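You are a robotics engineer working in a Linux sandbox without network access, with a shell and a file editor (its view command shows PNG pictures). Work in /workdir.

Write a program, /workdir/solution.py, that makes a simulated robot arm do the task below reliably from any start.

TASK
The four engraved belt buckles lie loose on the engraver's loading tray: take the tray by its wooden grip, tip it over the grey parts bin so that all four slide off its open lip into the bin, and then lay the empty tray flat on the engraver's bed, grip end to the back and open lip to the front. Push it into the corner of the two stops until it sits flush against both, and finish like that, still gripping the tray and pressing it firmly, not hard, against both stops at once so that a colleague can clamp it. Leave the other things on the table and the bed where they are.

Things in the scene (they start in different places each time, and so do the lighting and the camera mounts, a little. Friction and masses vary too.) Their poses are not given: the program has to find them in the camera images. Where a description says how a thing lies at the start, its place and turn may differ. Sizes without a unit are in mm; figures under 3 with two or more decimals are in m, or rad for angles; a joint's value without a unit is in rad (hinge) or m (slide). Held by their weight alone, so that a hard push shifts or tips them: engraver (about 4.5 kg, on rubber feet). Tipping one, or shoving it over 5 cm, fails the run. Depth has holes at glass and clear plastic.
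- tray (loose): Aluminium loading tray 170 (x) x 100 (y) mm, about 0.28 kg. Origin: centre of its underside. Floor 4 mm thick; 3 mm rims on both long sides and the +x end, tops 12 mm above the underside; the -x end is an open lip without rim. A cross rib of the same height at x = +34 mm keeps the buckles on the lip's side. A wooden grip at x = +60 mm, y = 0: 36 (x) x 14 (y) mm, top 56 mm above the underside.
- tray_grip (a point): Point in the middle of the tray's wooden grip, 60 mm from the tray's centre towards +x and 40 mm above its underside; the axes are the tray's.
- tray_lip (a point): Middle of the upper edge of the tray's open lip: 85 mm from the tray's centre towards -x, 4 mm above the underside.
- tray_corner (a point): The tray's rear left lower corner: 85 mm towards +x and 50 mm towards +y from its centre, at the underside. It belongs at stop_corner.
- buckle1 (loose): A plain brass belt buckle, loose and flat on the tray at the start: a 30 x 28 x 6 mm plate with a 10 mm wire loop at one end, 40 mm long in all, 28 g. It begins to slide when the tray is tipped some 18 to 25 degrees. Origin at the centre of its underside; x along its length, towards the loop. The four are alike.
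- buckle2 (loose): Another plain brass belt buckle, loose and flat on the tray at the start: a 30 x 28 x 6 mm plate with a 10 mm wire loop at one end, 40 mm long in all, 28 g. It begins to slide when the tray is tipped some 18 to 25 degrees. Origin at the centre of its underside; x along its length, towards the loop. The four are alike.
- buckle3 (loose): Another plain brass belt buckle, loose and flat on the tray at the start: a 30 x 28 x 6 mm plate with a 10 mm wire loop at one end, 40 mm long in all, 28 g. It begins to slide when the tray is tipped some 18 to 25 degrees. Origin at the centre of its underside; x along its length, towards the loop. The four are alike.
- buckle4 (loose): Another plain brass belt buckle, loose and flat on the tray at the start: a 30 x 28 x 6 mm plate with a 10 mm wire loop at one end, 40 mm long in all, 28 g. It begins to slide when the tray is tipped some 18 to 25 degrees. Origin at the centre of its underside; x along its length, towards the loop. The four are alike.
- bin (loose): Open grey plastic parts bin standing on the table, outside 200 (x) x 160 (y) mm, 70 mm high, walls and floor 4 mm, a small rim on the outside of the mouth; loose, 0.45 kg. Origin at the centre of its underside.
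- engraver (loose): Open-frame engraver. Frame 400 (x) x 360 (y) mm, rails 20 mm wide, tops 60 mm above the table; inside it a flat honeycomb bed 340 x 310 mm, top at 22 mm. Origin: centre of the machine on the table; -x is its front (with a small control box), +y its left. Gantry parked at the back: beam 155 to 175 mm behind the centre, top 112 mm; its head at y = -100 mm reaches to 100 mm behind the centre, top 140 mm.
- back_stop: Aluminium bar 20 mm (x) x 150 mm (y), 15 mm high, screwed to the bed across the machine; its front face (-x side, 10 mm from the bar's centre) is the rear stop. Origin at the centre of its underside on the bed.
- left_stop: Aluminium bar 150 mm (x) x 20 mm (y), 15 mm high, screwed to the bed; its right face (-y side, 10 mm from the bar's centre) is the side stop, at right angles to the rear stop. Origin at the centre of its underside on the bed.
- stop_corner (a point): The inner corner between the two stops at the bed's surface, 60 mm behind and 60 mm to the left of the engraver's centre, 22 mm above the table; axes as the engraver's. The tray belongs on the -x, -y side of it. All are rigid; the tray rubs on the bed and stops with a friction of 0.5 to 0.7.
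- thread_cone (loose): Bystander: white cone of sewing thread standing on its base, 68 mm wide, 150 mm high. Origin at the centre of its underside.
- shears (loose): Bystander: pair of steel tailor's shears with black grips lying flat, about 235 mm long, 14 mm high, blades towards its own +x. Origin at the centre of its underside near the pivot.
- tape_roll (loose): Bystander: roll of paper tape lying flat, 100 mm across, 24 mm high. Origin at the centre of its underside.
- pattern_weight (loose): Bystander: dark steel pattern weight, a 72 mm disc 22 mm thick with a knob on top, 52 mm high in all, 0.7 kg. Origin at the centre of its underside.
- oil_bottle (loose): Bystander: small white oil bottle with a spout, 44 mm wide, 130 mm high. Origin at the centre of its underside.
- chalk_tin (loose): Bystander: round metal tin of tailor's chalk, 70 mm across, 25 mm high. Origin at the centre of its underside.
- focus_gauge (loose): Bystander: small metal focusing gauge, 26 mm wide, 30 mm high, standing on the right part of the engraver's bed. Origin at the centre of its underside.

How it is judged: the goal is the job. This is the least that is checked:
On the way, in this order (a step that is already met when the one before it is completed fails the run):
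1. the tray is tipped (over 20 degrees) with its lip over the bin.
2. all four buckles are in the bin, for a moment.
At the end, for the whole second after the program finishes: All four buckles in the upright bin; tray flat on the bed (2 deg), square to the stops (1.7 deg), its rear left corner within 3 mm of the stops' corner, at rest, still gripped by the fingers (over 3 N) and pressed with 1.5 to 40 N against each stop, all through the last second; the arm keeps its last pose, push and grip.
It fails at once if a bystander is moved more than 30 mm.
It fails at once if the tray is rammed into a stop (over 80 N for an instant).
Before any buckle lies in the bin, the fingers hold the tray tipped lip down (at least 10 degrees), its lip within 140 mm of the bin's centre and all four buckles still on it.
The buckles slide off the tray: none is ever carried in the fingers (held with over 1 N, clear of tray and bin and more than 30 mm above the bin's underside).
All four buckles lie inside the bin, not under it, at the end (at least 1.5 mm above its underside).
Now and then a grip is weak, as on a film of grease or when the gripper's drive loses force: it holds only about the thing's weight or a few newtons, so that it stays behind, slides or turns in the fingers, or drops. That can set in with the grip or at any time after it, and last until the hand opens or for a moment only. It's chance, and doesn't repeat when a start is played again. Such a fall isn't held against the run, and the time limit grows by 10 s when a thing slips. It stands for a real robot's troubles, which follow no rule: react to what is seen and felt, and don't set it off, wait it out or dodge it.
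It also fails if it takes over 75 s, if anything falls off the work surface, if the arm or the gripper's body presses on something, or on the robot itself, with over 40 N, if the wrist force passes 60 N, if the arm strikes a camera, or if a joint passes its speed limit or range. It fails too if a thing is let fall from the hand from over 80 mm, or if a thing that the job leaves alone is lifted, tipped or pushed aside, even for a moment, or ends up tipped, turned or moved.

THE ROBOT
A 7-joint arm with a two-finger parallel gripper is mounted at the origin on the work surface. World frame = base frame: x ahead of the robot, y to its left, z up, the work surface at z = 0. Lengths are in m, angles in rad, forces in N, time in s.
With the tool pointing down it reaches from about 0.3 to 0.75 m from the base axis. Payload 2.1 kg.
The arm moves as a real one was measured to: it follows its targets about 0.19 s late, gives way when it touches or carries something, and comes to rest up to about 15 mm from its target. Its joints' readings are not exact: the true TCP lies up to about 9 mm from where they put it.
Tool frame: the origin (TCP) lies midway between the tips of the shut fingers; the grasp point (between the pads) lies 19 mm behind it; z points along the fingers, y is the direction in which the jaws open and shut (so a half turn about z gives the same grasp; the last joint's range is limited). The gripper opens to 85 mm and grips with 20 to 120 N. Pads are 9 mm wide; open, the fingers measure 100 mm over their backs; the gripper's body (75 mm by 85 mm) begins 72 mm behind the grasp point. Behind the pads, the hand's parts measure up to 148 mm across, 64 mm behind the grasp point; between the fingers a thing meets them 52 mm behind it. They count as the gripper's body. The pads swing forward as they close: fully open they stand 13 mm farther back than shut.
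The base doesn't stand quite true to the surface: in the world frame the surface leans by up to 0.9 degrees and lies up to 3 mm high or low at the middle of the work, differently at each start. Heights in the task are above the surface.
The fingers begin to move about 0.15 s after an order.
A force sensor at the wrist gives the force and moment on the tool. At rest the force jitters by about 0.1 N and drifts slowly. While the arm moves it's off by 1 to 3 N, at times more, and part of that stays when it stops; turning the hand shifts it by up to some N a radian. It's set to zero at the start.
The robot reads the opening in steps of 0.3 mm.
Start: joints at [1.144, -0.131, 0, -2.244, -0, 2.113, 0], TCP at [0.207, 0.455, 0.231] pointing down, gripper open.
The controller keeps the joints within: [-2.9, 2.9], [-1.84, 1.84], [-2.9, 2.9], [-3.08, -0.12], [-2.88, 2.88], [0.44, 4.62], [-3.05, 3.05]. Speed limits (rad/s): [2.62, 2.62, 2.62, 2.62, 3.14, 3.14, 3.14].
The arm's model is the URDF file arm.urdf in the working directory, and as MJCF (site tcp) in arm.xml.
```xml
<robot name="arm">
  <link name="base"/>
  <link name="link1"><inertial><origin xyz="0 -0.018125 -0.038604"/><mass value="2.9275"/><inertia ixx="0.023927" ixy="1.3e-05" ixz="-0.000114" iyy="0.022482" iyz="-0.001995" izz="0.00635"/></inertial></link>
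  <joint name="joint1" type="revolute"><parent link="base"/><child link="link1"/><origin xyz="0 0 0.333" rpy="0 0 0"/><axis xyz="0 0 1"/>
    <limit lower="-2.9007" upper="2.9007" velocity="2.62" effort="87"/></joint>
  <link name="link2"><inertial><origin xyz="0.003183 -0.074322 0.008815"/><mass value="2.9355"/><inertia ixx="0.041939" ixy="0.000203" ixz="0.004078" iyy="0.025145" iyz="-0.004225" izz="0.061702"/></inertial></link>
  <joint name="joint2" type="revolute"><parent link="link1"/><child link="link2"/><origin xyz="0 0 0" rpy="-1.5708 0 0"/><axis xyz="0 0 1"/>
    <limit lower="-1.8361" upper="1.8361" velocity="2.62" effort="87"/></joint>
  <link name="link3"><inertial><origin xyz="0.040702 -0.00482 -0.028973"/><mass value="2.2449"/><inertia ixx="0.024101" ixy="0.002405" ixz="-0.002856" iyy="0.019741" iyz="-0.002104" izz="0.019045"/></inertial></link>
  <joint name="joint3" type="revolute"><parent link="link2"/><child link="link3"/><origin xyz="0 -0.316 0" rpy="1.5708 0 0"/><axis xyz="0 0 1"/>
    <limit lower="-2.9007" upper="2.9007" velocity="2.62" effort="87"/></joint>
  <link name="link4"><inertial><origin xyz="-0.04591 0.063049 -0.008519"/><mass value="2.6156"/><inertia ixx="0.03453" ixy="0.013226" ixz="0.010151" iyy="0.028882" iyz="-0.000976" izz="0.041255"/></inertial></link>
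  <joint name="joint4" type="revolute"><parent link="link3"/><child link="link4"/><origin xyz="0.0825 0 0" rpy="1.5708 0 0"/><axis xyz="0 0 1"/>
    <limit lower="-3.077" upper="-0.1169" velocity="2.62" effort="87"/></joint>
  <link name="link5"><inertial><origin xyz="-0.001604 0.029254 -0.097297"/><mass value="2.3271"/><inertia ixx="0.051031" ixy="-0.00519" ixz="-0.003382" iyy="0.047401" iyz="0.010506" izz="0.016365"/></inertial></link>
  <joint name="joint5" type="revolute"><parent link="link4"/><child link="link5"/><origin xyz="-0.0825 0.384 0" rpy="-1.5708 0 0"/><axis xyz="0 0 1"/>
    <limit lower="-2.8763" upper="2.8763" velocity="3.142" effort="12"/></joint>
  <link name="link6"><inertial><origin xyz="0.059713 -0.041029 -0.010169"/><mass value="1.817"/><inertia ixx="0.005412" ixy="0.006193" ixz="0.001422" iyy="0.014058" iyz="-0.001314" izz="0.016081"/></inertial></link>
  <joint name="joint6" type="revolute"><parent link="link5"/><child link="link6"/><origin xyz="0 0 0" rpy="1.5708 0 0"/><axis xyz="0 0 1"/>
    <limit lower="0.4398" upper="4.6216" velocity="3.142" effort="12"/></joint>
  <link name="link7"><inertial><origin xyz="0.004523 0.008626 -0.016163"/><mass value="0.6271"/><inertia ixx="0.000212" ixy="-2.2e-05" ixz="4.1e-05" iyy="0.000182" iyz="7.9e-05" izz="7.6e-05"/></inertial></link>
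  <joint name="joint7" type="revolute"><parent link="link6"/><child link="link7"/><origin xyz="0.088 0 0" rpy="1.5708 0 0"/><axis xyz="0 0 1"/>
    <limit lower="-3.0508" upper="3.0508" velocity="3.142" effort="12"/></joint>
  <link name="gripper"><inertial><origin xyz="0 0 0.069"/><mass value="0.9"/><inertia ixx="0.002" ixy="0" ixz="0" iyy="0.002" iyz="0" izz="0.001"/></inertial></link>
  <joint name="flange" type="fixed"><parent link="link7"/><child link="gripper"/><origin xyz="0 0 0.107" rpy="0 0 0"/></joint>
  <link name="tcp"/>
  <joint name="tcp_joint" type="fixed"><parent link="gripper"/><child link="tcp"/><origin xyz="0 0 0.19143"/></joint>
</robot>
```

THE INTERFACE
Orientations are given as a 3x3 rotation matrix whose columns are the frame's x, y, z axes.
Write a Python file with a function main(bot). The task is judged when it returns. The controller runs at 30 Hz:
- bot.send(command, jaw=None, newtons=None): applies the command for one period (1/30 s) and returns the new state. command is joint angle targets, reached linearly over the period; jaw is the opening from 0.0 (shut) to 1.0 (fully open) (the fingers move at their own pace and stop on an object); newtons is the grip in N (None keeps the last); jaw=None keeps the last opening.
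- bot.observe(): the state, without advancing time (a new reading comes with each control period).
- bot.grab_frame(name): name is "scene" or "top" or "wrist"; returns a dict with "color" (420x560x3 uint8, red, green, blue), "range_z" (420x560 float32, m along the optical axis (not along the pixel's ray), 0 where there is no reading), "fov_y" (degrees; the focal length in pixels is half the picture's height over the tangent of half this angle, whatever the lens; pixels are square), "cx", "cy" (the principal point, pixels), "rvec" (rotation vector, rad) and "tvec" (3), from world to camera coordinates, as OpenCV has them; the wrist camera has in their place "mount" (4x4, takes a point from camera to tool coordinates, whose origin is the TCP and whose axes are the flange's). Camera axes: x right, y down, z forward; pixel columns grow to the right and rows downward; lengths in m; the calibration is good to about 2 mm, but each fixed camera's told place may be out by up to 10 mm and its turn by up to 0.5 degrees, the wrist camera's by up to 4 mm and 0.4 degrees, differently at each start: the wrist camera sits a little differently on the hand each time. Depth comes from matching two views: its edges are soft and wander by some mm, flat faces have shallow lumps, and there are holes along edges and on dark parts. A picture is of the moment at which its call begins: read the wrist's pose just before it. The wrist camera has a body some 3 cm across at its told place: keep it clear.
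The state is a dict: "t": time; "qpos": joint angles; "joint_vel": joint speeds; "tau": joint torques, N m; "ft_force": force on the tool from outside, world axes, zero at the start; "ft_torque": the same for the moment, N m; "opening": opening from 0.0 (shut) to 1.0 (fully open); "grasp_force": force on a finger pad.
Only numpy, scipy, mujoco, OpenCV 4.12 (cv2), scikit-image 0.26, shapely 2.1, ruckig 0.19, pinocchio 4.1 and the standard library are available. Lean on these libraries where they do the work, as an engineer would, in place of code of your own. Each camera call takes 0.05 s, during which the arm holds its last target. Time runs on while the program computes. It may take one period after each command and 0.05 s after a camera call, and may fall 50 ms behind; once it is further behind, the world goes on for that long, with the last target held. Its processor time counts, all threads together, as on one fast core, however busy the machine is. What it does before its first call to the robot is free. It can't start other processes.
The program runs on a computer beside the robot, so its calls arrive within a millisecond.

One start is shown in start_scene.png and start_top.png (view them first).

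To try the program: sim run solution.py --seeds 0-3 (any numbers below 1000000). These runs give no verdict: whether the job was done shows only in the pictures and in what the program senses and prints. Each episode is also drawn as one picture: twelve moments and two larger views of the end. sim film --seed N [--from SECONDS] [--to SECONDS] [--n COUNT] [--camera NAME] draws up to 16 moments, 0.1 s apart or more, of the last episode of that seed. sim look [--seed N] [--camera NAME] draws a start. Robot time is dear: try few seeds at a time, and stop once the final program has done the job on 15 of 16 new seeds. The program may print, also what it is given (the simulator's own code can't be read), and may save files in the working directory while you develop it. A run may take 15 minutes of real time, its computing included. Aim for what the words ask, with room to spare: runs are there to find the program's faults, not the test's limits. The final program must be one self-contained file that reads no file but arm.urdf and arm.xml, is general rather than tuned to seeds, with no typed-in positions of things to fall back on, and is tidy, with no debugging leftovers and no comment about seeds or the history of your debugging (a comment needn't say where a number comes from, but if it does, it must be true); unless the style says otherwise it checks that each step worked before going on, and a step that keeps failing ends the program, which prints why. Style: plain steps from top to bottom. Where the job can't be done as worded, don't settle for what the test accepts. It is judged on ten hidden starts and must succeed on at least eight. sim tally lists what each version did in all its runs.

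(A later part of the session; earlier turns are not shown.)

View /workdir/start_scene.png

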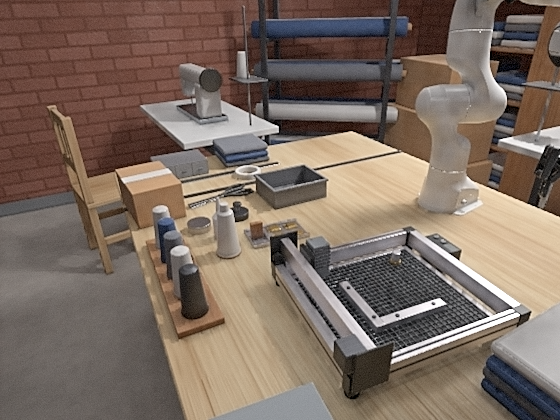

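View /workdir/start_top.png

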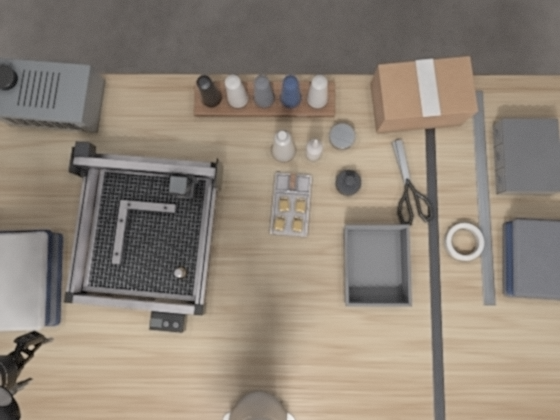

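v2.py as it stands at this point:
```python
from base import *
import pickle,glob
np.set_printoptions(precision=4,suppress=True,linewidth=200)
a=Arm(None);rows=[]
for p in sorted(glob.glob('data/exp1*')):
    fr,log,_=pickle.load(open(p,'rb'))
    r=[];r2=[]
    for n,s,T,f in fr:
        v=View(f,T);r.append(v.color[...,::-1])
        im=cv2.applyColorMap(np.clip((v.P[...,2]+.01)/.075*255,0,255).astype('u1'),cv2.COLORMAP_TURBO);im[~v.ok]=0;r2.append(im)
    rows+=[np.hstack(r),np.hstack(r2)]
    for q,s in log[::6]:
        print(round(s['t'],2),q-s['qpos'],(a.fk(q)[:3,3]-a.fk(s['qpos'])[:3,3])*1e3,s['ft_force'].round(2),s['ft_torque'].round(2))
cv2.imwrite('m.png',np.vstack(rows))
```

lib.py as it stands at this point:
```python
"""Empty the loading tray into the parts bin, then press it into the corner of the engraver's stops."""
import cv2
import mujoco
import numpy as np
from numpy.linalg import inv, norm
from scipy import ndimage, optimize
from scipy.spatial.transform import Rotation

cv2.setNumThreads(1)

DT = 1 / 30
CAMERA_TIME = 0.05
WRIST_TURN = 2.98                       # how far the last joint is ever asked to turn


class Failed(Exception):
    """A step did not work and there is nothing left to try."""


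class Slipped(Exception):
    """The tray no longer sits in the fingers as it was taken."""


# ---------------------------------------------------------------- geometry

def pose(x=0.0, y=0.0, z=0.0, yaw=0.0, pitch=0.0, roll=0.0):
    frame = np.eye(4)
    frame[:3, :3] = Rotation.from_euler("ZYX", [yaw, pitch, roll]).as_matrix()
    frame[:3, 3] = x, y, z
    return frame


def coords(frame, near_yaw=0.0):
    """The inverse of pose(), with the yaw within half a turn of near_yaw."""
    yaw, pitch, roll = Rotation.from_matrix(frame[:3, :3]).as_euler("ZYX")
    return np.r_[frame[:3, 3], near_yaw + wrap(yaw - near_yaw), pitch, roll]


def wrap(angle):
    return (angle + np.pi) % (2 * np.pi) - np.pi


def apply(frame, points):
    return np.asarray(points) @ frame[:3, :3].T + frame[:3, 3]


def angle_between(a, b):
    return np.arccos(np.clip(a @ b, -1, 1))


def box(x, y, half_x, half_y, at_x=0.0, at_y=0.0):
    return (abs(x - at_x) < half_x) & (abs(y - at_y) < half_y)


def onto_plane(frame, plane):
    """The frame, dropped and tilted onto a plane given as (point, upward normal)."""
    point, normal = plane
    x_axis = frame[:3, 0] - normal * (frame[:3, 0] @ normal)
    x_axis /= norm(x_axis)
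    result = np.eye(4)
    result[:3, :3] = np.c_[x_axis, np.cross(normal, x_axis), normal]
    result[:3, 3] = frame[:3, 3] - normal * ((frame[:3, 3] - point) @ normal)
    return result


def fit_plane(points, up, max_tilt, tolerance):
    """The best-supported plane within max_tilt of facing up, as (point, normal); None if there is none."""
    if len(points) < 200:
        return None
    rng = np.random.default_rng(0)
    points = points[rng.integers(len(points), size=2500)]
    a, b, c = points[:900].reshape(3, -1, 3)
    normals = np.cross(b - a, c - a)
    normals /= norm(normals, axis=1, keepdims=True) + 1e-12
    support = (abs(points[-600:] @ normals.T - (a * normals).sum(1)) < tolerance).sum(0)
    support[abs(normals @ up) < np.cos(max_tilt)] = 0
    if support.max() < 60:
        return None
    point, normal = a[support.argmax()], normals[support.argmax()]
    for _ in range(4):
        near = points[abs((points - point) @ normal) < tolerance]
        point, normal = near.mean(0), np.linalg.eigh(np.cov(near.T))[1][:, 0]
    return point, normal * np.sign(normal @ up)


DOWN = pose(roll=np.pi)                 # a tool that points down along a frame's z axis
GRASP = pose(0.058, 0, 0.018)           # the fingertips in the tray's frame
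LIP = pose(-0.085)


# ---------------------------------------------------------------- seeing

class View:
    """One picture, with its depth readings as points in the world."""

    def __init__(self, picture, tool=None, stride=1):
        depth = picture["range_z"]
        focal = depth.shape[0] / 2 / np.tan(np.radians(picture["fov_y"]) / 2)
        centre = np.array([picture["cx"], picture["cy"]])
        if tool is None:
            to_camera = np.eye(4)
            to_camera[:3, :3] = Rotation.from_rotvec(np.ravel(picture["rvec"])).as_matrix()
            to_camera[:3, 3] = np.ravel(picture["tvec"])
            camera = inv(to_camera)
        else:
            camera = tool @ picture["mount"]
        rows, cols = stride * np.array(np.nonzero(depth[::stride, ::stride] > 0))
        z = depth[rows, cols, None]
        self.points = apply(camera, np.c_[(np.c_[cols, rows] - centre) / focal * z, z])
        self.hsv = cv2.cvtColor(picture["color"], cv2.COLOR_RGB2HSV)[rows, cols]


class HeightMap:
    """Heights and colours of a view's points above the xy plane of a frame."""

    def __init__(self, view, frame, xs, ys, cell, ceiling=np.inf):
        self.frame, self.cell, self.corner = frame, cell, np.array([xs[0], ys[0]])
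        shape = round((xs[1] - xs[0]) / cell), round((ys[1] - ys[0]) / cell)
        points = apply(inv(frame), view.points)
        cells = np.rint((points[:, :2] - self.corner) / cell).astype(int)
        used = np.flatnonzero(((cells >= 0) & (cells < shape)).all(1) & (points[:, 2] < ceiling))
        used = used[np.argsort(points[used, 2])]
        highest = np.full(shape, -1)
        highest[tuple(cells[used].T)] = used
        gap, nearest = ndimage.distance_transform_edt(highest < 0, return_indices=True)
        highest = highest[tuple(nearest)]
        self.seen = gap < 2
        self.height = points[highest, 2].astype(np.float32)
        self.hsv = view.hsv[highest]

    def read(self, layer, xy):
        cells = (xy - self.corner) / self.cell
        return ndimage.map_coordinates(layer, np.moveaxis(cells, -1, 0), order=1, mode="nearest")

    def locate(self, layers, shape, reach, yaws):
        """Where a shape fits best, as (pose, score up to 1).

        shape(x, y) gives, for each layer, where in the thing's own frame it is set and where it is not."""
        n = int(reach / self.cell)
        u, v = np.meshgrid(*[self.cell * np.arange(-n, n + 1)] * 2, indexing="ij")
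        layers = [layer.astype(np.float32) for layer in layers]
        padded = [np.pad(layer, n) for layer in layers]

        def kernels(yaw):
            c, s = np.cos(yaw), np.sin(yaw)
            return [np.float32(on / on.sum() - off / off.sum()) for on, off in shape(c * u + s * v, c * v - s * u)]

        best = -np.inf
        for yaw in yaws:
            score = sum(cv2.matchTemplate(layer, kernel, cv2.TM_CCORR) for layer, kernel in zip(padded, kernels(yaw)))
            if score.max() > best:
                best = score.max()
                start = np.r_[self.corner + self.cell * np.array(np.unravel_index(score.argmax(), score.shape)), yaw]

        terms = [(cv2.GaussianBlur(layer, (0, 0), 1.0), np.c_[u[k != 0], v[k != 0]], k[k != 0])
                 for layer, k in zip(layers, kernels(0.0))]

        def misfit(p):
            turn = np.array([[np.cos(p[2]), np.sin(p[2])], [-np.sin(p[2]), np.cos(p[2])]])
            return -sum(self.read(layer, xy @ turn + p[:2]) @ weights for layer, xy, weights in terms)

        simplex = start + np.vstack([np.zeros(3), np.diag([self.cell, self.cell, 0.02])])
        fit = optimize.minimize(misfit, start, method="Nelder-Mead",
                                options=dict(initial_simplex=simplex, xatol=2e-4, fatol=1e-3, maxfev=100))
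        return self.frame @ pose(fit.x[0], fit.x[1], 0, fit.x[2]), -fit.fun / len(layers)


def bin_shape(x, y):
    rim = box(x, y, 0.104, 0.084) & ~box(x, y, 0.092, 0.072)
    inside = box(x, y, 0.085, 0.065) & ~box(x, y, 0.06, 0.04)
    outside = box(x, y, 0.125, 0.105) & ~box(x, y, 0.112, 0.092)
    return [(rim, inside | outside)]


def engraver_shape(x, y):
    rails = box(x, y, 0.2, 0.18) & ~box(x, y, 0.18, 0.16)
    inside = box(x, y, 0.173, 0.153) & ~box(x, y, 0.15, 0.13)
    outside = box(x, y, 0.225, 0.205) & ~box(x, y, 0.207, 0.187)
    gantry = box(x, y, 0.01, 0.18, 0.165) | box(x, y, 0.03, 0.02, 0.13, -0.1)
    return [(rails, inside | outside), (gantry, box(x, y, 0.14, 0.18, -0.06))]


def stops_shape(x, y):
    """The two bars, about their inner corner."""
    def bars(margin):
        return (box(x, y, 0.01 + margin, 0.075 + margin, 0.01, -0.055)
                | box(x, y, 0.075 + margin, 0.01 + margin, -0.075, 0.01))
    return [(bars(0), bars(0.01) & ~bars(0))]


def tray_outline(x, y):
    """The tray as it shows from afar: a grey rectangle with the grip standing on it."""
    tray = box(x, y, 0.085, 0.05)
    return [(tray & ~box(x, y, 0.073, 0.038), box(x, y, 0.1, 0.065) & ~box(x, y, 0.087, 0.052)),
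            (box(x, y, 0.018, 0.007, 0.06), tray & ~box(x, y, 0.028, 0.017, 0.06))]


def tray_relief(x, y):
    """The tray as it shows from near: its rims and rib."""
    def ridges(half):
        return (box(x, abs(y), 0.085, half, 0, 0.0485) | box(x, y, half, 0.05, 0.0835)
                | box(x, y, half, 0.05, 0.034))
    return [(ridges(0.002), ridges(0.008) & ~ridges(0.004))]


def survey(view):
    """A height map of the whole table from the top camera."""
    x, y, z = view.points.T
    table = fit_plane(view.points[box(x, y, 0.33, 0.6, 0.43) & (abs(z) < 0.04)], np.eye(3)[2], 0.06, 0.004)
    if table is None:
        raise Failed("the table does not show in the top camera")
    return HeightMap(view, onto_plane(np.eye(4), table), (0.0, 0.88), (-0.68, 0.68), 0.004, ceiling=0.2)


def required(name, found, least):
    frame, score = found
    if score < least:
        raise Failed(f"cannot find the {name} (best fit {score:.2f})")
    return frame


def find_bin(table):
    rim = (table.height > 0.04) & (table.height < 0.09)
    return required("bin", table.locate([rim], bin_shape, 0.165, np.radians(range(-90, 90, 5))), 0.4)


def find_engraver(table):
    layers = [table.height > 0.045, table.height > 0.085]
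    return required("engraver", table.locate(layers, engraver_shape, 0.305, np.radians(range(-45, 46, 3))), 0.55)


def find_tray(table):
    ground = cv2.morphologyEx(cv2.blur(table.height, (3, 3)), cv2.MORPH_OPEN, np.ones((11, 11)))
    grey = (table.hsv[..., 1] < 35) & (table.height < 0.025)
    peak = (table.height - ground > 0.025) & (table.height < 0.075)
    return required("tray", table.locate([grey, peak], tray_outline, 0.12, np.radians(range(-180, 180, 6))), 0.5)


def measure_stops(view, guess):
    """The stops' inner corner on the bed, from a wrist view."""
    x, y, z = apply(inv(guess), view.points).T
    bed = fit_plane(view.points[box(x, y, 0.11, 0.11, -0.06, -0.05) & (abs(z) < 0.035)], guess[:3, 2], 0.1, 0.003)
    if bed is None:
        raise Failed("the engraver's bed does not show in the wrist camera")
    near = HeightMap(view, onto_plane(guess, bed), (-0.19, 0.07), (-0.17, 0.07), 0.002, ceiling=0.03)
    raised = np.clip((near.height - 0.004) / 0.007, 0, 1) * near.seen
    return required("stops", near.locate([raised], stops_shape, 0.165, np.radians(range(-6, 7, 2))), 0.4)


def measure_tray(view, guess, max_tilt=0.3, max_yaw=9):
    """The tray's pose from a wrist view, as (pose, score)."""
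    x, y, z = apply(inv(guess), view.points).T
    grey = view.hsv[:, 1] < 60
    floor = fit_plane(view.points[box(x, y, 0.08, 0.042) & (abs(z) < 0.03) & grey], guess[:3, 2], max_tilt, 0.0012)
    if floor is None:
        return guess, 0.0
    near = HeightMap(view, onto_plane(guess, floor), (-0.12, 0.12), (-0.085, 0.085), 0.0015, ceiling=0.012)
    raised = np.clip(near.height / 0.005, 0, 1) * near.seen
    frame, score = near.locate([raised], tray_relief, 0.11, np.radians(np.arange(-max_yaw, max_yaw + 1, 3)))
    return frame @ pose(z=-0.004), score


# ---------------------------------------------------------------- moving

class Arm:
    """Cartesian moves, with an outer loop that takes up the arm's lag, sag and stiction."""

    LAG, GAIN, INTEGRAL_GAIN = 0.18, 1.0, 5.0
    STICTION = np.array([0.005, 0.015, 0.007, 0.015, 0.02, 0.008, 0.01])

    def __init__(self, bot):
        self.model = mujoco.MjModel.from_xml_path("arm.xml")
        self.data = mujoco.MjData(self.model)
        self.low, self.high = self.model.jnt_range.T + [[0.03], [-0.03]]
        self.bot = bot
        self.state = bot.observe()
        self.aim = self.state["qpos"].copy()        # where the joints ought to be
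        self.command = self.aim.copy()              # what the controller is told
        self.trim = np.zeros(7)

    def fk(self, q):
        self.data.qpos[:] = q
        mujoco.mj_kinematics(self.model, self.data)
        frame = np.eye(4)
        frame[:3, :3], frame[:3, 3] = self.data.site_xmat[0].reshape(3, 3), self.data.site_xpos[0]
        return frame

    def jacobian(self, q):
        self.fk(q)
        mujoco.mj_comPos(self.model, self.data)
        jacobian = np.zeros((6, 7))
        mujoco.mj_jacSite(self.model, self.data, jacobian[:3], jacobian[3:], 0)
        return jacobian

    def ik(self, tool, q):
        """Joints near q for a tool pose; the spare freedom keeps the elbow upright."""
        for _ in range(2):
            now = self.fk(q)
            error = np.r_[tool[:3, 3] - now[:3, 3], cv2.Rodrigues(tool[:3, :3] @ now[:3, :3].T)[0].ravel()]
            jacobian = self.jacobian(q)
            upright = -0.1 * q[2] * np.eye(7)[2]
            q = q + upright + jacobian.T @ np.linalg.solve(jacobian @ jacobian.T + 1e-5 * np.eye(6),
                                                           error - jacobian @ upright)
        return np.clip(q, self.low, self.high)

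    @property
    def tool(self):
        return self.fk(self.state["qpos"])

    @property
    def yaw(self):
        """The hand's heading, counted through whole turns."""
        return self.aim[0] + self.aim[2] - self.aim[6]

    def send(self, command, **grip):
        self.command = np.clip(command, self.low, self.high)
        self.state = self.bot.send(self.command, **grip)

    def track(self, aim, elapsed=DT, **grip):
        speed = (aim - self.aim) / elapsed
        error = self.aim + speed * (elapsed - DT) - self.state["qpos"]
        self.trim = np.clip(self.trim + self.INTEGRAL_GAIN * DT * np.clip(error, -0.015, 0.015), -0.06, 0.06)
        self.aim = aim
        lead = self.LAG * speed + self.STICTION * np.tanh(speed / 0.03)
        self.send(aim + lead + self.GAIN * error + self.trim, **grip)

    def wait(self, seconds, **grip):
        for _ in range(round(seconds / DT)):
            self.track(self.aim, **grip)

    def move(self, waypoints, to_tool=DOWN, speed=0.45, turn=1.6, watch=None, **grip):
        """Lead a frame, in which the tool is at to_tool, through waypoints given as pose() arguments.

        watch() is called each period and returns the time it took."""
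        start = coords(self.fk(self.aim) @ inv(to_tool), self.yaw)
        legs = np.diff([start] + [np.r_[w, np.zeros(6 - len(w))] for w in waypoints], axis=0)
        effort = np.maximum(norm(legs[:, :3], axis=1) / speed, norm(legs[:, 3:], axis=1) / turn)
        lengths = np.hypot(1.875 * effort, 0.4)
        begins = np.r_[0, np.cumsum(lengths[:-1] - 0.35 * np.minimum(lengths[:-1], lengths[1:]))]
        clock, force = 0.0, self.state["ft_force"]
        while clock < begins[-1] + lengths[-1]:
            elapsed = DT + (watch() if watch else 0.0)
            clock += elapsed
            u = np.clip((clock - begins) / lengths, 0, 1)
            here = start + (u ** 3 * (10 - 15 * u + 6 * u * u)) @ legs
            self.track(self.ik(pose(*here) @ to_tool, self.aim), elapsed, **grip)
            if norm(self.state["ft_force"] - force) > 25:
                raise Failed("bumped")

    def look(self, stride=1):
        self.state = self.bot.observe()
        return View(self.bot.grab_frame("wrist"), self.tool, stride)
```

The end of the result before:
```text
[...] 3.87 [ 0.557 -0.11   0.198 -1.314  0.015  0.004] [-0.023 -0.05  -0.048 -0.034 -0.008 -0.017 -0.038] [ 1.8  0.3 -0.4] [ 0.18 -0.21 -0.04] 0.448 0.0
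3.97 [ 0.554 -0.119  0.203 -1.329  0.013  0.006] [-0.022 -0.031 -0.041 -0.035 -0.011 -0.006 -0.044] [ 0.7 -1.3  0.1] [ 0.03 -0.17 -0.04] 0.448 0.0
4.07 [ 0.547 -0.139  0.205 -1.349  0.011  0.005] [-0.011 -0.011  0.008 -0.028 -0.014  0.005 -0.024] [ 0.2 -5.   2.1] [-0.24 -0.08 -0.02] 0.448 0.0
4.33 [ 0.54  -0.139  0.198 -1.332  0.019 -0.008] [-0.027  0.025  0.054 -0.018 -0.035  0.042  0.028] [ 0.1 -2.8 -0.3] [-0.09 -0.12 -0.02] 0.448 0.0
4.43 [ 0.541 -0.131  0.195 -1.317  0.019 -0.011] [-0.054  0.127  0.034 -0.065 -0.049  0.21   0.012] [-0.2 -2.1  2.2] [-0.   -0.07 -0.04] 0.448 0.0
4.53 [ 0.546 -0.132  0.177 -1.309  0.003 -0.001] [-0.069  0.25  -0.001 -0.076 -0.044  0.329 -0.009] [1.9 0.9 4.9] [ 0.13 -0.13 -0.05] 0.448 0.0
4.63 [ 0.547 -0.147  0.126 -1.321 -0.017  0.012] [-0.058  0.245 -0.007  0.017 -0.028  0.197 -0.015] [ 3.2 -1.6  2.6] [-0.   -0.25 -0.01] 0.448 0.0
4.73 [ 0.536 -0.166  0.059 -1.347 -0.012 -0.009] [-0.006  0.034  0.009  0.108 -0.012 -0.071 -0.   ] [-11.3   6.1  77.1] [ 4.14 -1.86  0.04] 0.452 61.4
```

```bash
cd /workdir; cat > plant.py <<'E'
import numpy as np, mujoco, pickle, glob
H=1/300
class Plant:
    def __init__(s,p,q0):
        s.m=mujoco.MjModel.from_xml_path('arm.xml');s.m.opt.timestep=H;s.m.opt.gravity[:]=0;s.d=mujoco.MjData(s.m)
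        s.K,s.D,s.F=p[:7],p[7:14],p[14:21];s.Kx=np.repeat(p[21:23],3);s.Dx=np.repeat(p[23:25],3);s.delay=p[25];s.tf=p[26]
        s.m.dof_frictionloss[:]=s.F;s.m.dof_solimp[:,:2]=.99;s.m.dof_solref[:,0]=.007;s.m.dof_damping[:]=s.D;s.m.opt.integrator=3
        s.d.qpos[:]=q0;s.J=np.zeros((6,7));mujoco.mj_forward(s.m,s.d);s.f=np.array(q0);s.ext=np.zeros(6)
    def step(s,c):
        s.f+=(c-s.f)*H/(s.tf+H)
        mujoco.mj_jacSite(s.m,s.d,s.J[:3],s.J[3:],0);e=s.f-s.d.qpos
        s.d.qfrc_applied[:]=s.K*e+s.J.T@(s.Kx*(s.J@e)-s.Dx*(s.J@s.d.qvel)+s.ext)+s.d.qfrc_bias
        mujoco.mj_step(s.m,s.d)
def prep(log):
    T=[];C=[];prev=log[0][1]['qpos']
    for q,s in log: T+=[s['t']-1/30+1e-6,s['t']];C+=[prev,q];prev=q
    return np.array(T),np.array(C),np.array([s['t'] for q,s in log]),np.array([s['qpos'] for q,s in log])
def replay(p,L):
    T,C,ts,Q=L;tt=np.arange(T[0],T[-1]+H,H);cc=np.stack([np.interp(tt-p[25],T,C[:,j]) for j in range(7)],1)
    P=Plant(p,Q[0]);o=[]
    for c in cc: P.step(c);o.append(P.d.qpos.copy())
    o=np.array(o);return np.stack([np.interp(ts,tt+H,o[:,j]) for j in range(7)],1)-Q
if __name__=='__main__':
    from scipy.optimize import least_squares
    from multiprocessing import Pool
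    np.set_printoptions(precision=3,suppress=True,linewidth=200)
    Ls=[prep(pickle.load(open(p,'rb'))[1]) for p in glob.glob('data/exp1*')]+[prep(pickle.load(open('data/run_88199.pkl','rb'))[0][:-2])]
    p0=np.r_[48,40,55,25,30,25,10, 9,9,10,5,4,4,1.5, .5,.9,.6,.8,.8,.4,.3, 200,8,25,1.5,.02,.01]
    def res(x): return np.r_[np.concatenate([replay(p0*np.exp(x),L).ravel() for L in Ls]),.004*x]
    def jac(x):
        with Pool(4) as P: R=P.map(res,[x]+[x+.02*e for e in np.eye(len(x))])
        return (np.array(R[1:])-R[0]).T/.02
    r=least_squares(res,0*p0,jac,max_nfev=14);p=p0*np.exp(r.x);print(p);np.save('p.npy',p)
    for L in Ls: print(replay(p,L).std(0)*1e3)
E
time OPENBLAS_NUM_THREADS=1 python plant.py
```

```text
[ 95.448  47.297 164.081  17.81  227.398  69.541  20.345  14.088  10.027  19.674   5.794  27.2     8.516   2.638   1.421   0.676   1.589   1.003   6.672   1.493   0.772 292.952  24.034  13.808
   3.07    0.053   0.018]
[1.923 2.555 1.385 2.887 1.54  1.488 1.388]
[2.132 3.397 0.987 2.415 1.735 1.377 1.312]
[2.493 4.3   2.034 4.636 2.115 3.089 2.457]

real	0m18.580s
user	0m57.191s
sys	0m0.676s
```

```bash
cd /workdir; python - <<'E'
s=open('lib.py').read()
a=s.index("    LAG, GAIN, INTEGRAL_GAIN");b=s.index("    def __init__(self, bot)")
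s=s[:a]+"""    DELAY, GAIN, INTEGRAL_GAIN = 0.08, 0.3, 2.5
    LAG = np.array([0.13, 0.19, 0.13, 0.21, 0.13, 0.13, 0.14])
    INERTIA = np.array([0.01, 0.015, 0.01, 0.015, 0.003, 0.003, 0.002])
    STICTION = np.array([0.005, 0.015, 0.007, 0.015, 0.02, 0.008, 0.01])

"""+s[b:]
a=s.index("    def track(");b=s.index("    def wait(")
s=s[:a]+"""    def track(self, aim, elapsed=DT, **grip):
        speed = (aim - self.aim) / elapsed
        acceleration = (speed - self.speed) / elapsed
        self.aim, self.speed = aim, speed
        times, aims = zip(*self.trail)
        due = [np.interp(self.state["t"] - self.DELAY, times, joint) for joint in np.transpose(aims)]
        error = due - self.state["qpos"]
        self.trim = np.clip(self.trim + self.INTEGRAL_GAIN * DT * np.clip(error, -0.015, 0.015), -0.06, 0.06)
        lead = self.LAG * speed + self.INERTIA * acceleration + self.STICTION * np.tanh(speed / 0.03)
        self.send(aim + lead + self.GAIN * error + self.trim, **grip)
        self.trail.append((self.state["t"], aim))

"""+s[b:]
s=s.replace("        self.trim = np.zeros(7)\n","        self.speed, self.trim = np.zeros(7), np.zeros(7)\n        self.trail = deque([(self.state[\"t\"], self.aim)], maxlen=6)\n").replace("import cv2\n","from collections import deque\n\nimport cv2\n",1)
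open('lib.py','w').write(s)
E
cat > tune.py <<'E'
from lib import *
from plant import *
import sys
np.set_printoptions(precision=4,suppress=True,linewidth=200)
p=np.load('p.npy')
class FB:
    def __init__(s,p):
        s.c=np.array([1.144,-.131,0,-2.244,0,2.113,0]);s.P=Plant(p,s.c);s.buf=[s.c]*int(round(p[25]/H));s.t=0;s.log=[];s.arm=None
    def observe(s): return dict(t=s.t,qpos=s.P.d.qpos.copy(),ft_force=np.zeros(3))
    def send(s,q,**k):
        for i in range(10): s.buf.append(s.c+(q-s.c)*(i+1)/10);s.P.step(s.buf.pop(0))
        s.c=q;s.t+=1/30;s.log.append((s.t,s.arm.aim.copy(),s.P.d.qpos.copy()));return s.observe()
def run(x=None,p=p,show=False):
    b=FB(p);a=Arm(b);b.arm=a
    if x is not None: a.LAG=x[:7];a.INERTIA=x[7:14];a.STICTION=x[14:21];a.DELAY=x[21];a.GAIN=x[22];a.INTEGRAL_GAIN=x[23]
    ends=[]
    for w,sp in(([(.55,.32,.19,-.1)],.5),([(.55,-.14,.2,-1.3)],.5),([(.555,-.16,.085,-1.33)],.25),([(.555,-.16,.02,-1.33)],.15),([(.555,-.16,.045,-1.33)],.15),([(.45,-.05,.045,0),(.36,-.04,.045,1.5)],.3),([(.36,-.04,.11,1.5),(.35,-.15,.11,1.5),(.35,-.17,.17,1.5,-.66)],.3),([(.36,-.1,.12,1.5),(.52,.3,.12,0)],.4),([(.52,.3,.05,0)],.15)):
        a.move(w,speed=sp);a.wait(.4);ends.append(len(b.log)-1)
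    t,A,Q=map(np.array,zip(*b.log));A=np.stack([np.interp(t-a.DELAY,t,A[:,j]) for j in range(7)],1)
    E=[]
    for u,v in zip(A,Q):
        U,V=a.fk(u),a.fk(v);E.append(np.r_[V[:3,3]-U[:3,3],.15*cv2.Rodrigues(V[:3,:3]@U[:3,:3].T)[0].ravel()])
    E=np.array(E)
    if show: print('max',abs(E).max(0)*1e3,'\n',(E[ends]*1e3).round(1))
    return np.r_[E.ravel(),3*E[ends].ravel()]
if __name__=='__main__':
    from multiprocessing import Pool
    run(show=True)
    x0=np.r_[Arm.LAG,Arm.INERTIA,Arm.STICTION,.08,.3,2.5]
    p2=p.copy();p2[14:21]*=1.3;p2[25]+=.01
    def res(x): return np.r_[run(x0*np.exp(x)),run(x0*np.exp(x),p2),.006*x]
    def jac(x):
        with Pool(4) as P: R=P.map(res,[x]+[x+.03*e for e in np.eye(len(x))])
        return (np.array(R[1:])-R[0]).T/.03
    r=optimize.least_squares(res,0*x0,jac,max_nfev=10);x=x0*np.exp(r.x);print(x);run(x,show=True);run(x,p2,show=True)
E
time OPENBLAS_NUM_THREADS=1 python tune.py
```

```text
max [29.3829 18.0175 26.3445  5.8283 11.2175  5.0967] 
 [[-6.3  2.3  0.4  0.3  0.9  1.5]
 [ 1.2  4.7 -1.6 -0.1 -0.7  1.3]
 [ 7.1 -0.4 10.5 -0.6 -2.6  0.1]
 [ 3.7 -1.   5.8 -0.4 -1.5 -0.1]
 [-6.7  1.7 -7.3  0.7  2.8 -0. ]
 [ 3.4 -0.1  1.8  0.1 -0.7 -2.5]
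 [-5.7  0.5 -6.7  0.1  2.   0.4]
 [-3.3 -6.2 -3.8 -2.1  0.6  2.9]
 [ 5.   2.8  9.   0.9 -1.7  0.1]]
[0.0673 0.1207 0.0668 0.1164 0.0584 0.0921 0.0864 0.0068 0.01   0.0058 0.0073 0.001  0.002  0.0015 0.0051 0.0041 0.0064 0.0068 0.0242 0.008  0.0178 0.1049 1.2484 1.0395]
max [9.5016 7.9833 7.3769 4.4072 3.878  2.5504] 
 [[-2.4  3.6 -1.6  1.   0.5  0.9]
 [ 1.6  2.9 -0.5  0.4 -0.7  0.6]
 [ 0.6 -0.2  0.4  0.5  0.4 -0.3]
 [-0.1  1.1  1.2  0.2 -0.   0.3]
 [ 1.7 -0.1  1.  -0.2 -0.7  0.3]
 [ 0.6 -0.6  0.7 -0.4 -0.1 -0.3]
 [ 1.7 -0.3 -0.9 -0.2 -0.6  0.4]
 [-0.2 -0.8 -2.1 -0.7 -0.3  0.3]
 [ 0.4 -0.2 -0.4 -1.   0.4 -0.1]]
max [9.09   8.9133 6.8271 6.0879 4.4331 3.1227] 
 [[-2.2  3.6 -2.1  1.   0.4  0.9]
 [ 2.6  1.7  0.   0.5 -1.2  0.1]
 [ 0.9  0.2  0.3  0.5  0.4 -0.3]
 [-1.5  1.  -0.6  0.2  0.4  0.2]
 [ 1.6 -0.3 -0.6 -0.2 -0.5  0.3]
 [ 0.7 -0.6  1.1 -0.7 -0.   0.3]
 [ 1.3 -1.2 -0.5 -0.7 -1.5  0.3]
 [-1.4  1.5 -2.1 -0.7 -0.5  1.4]
 [ 0.9  0.   0.3 -1.1  0.3  0.3]]

real	1m2.712s
user	3m23.216s
sys	0m1.138s
```

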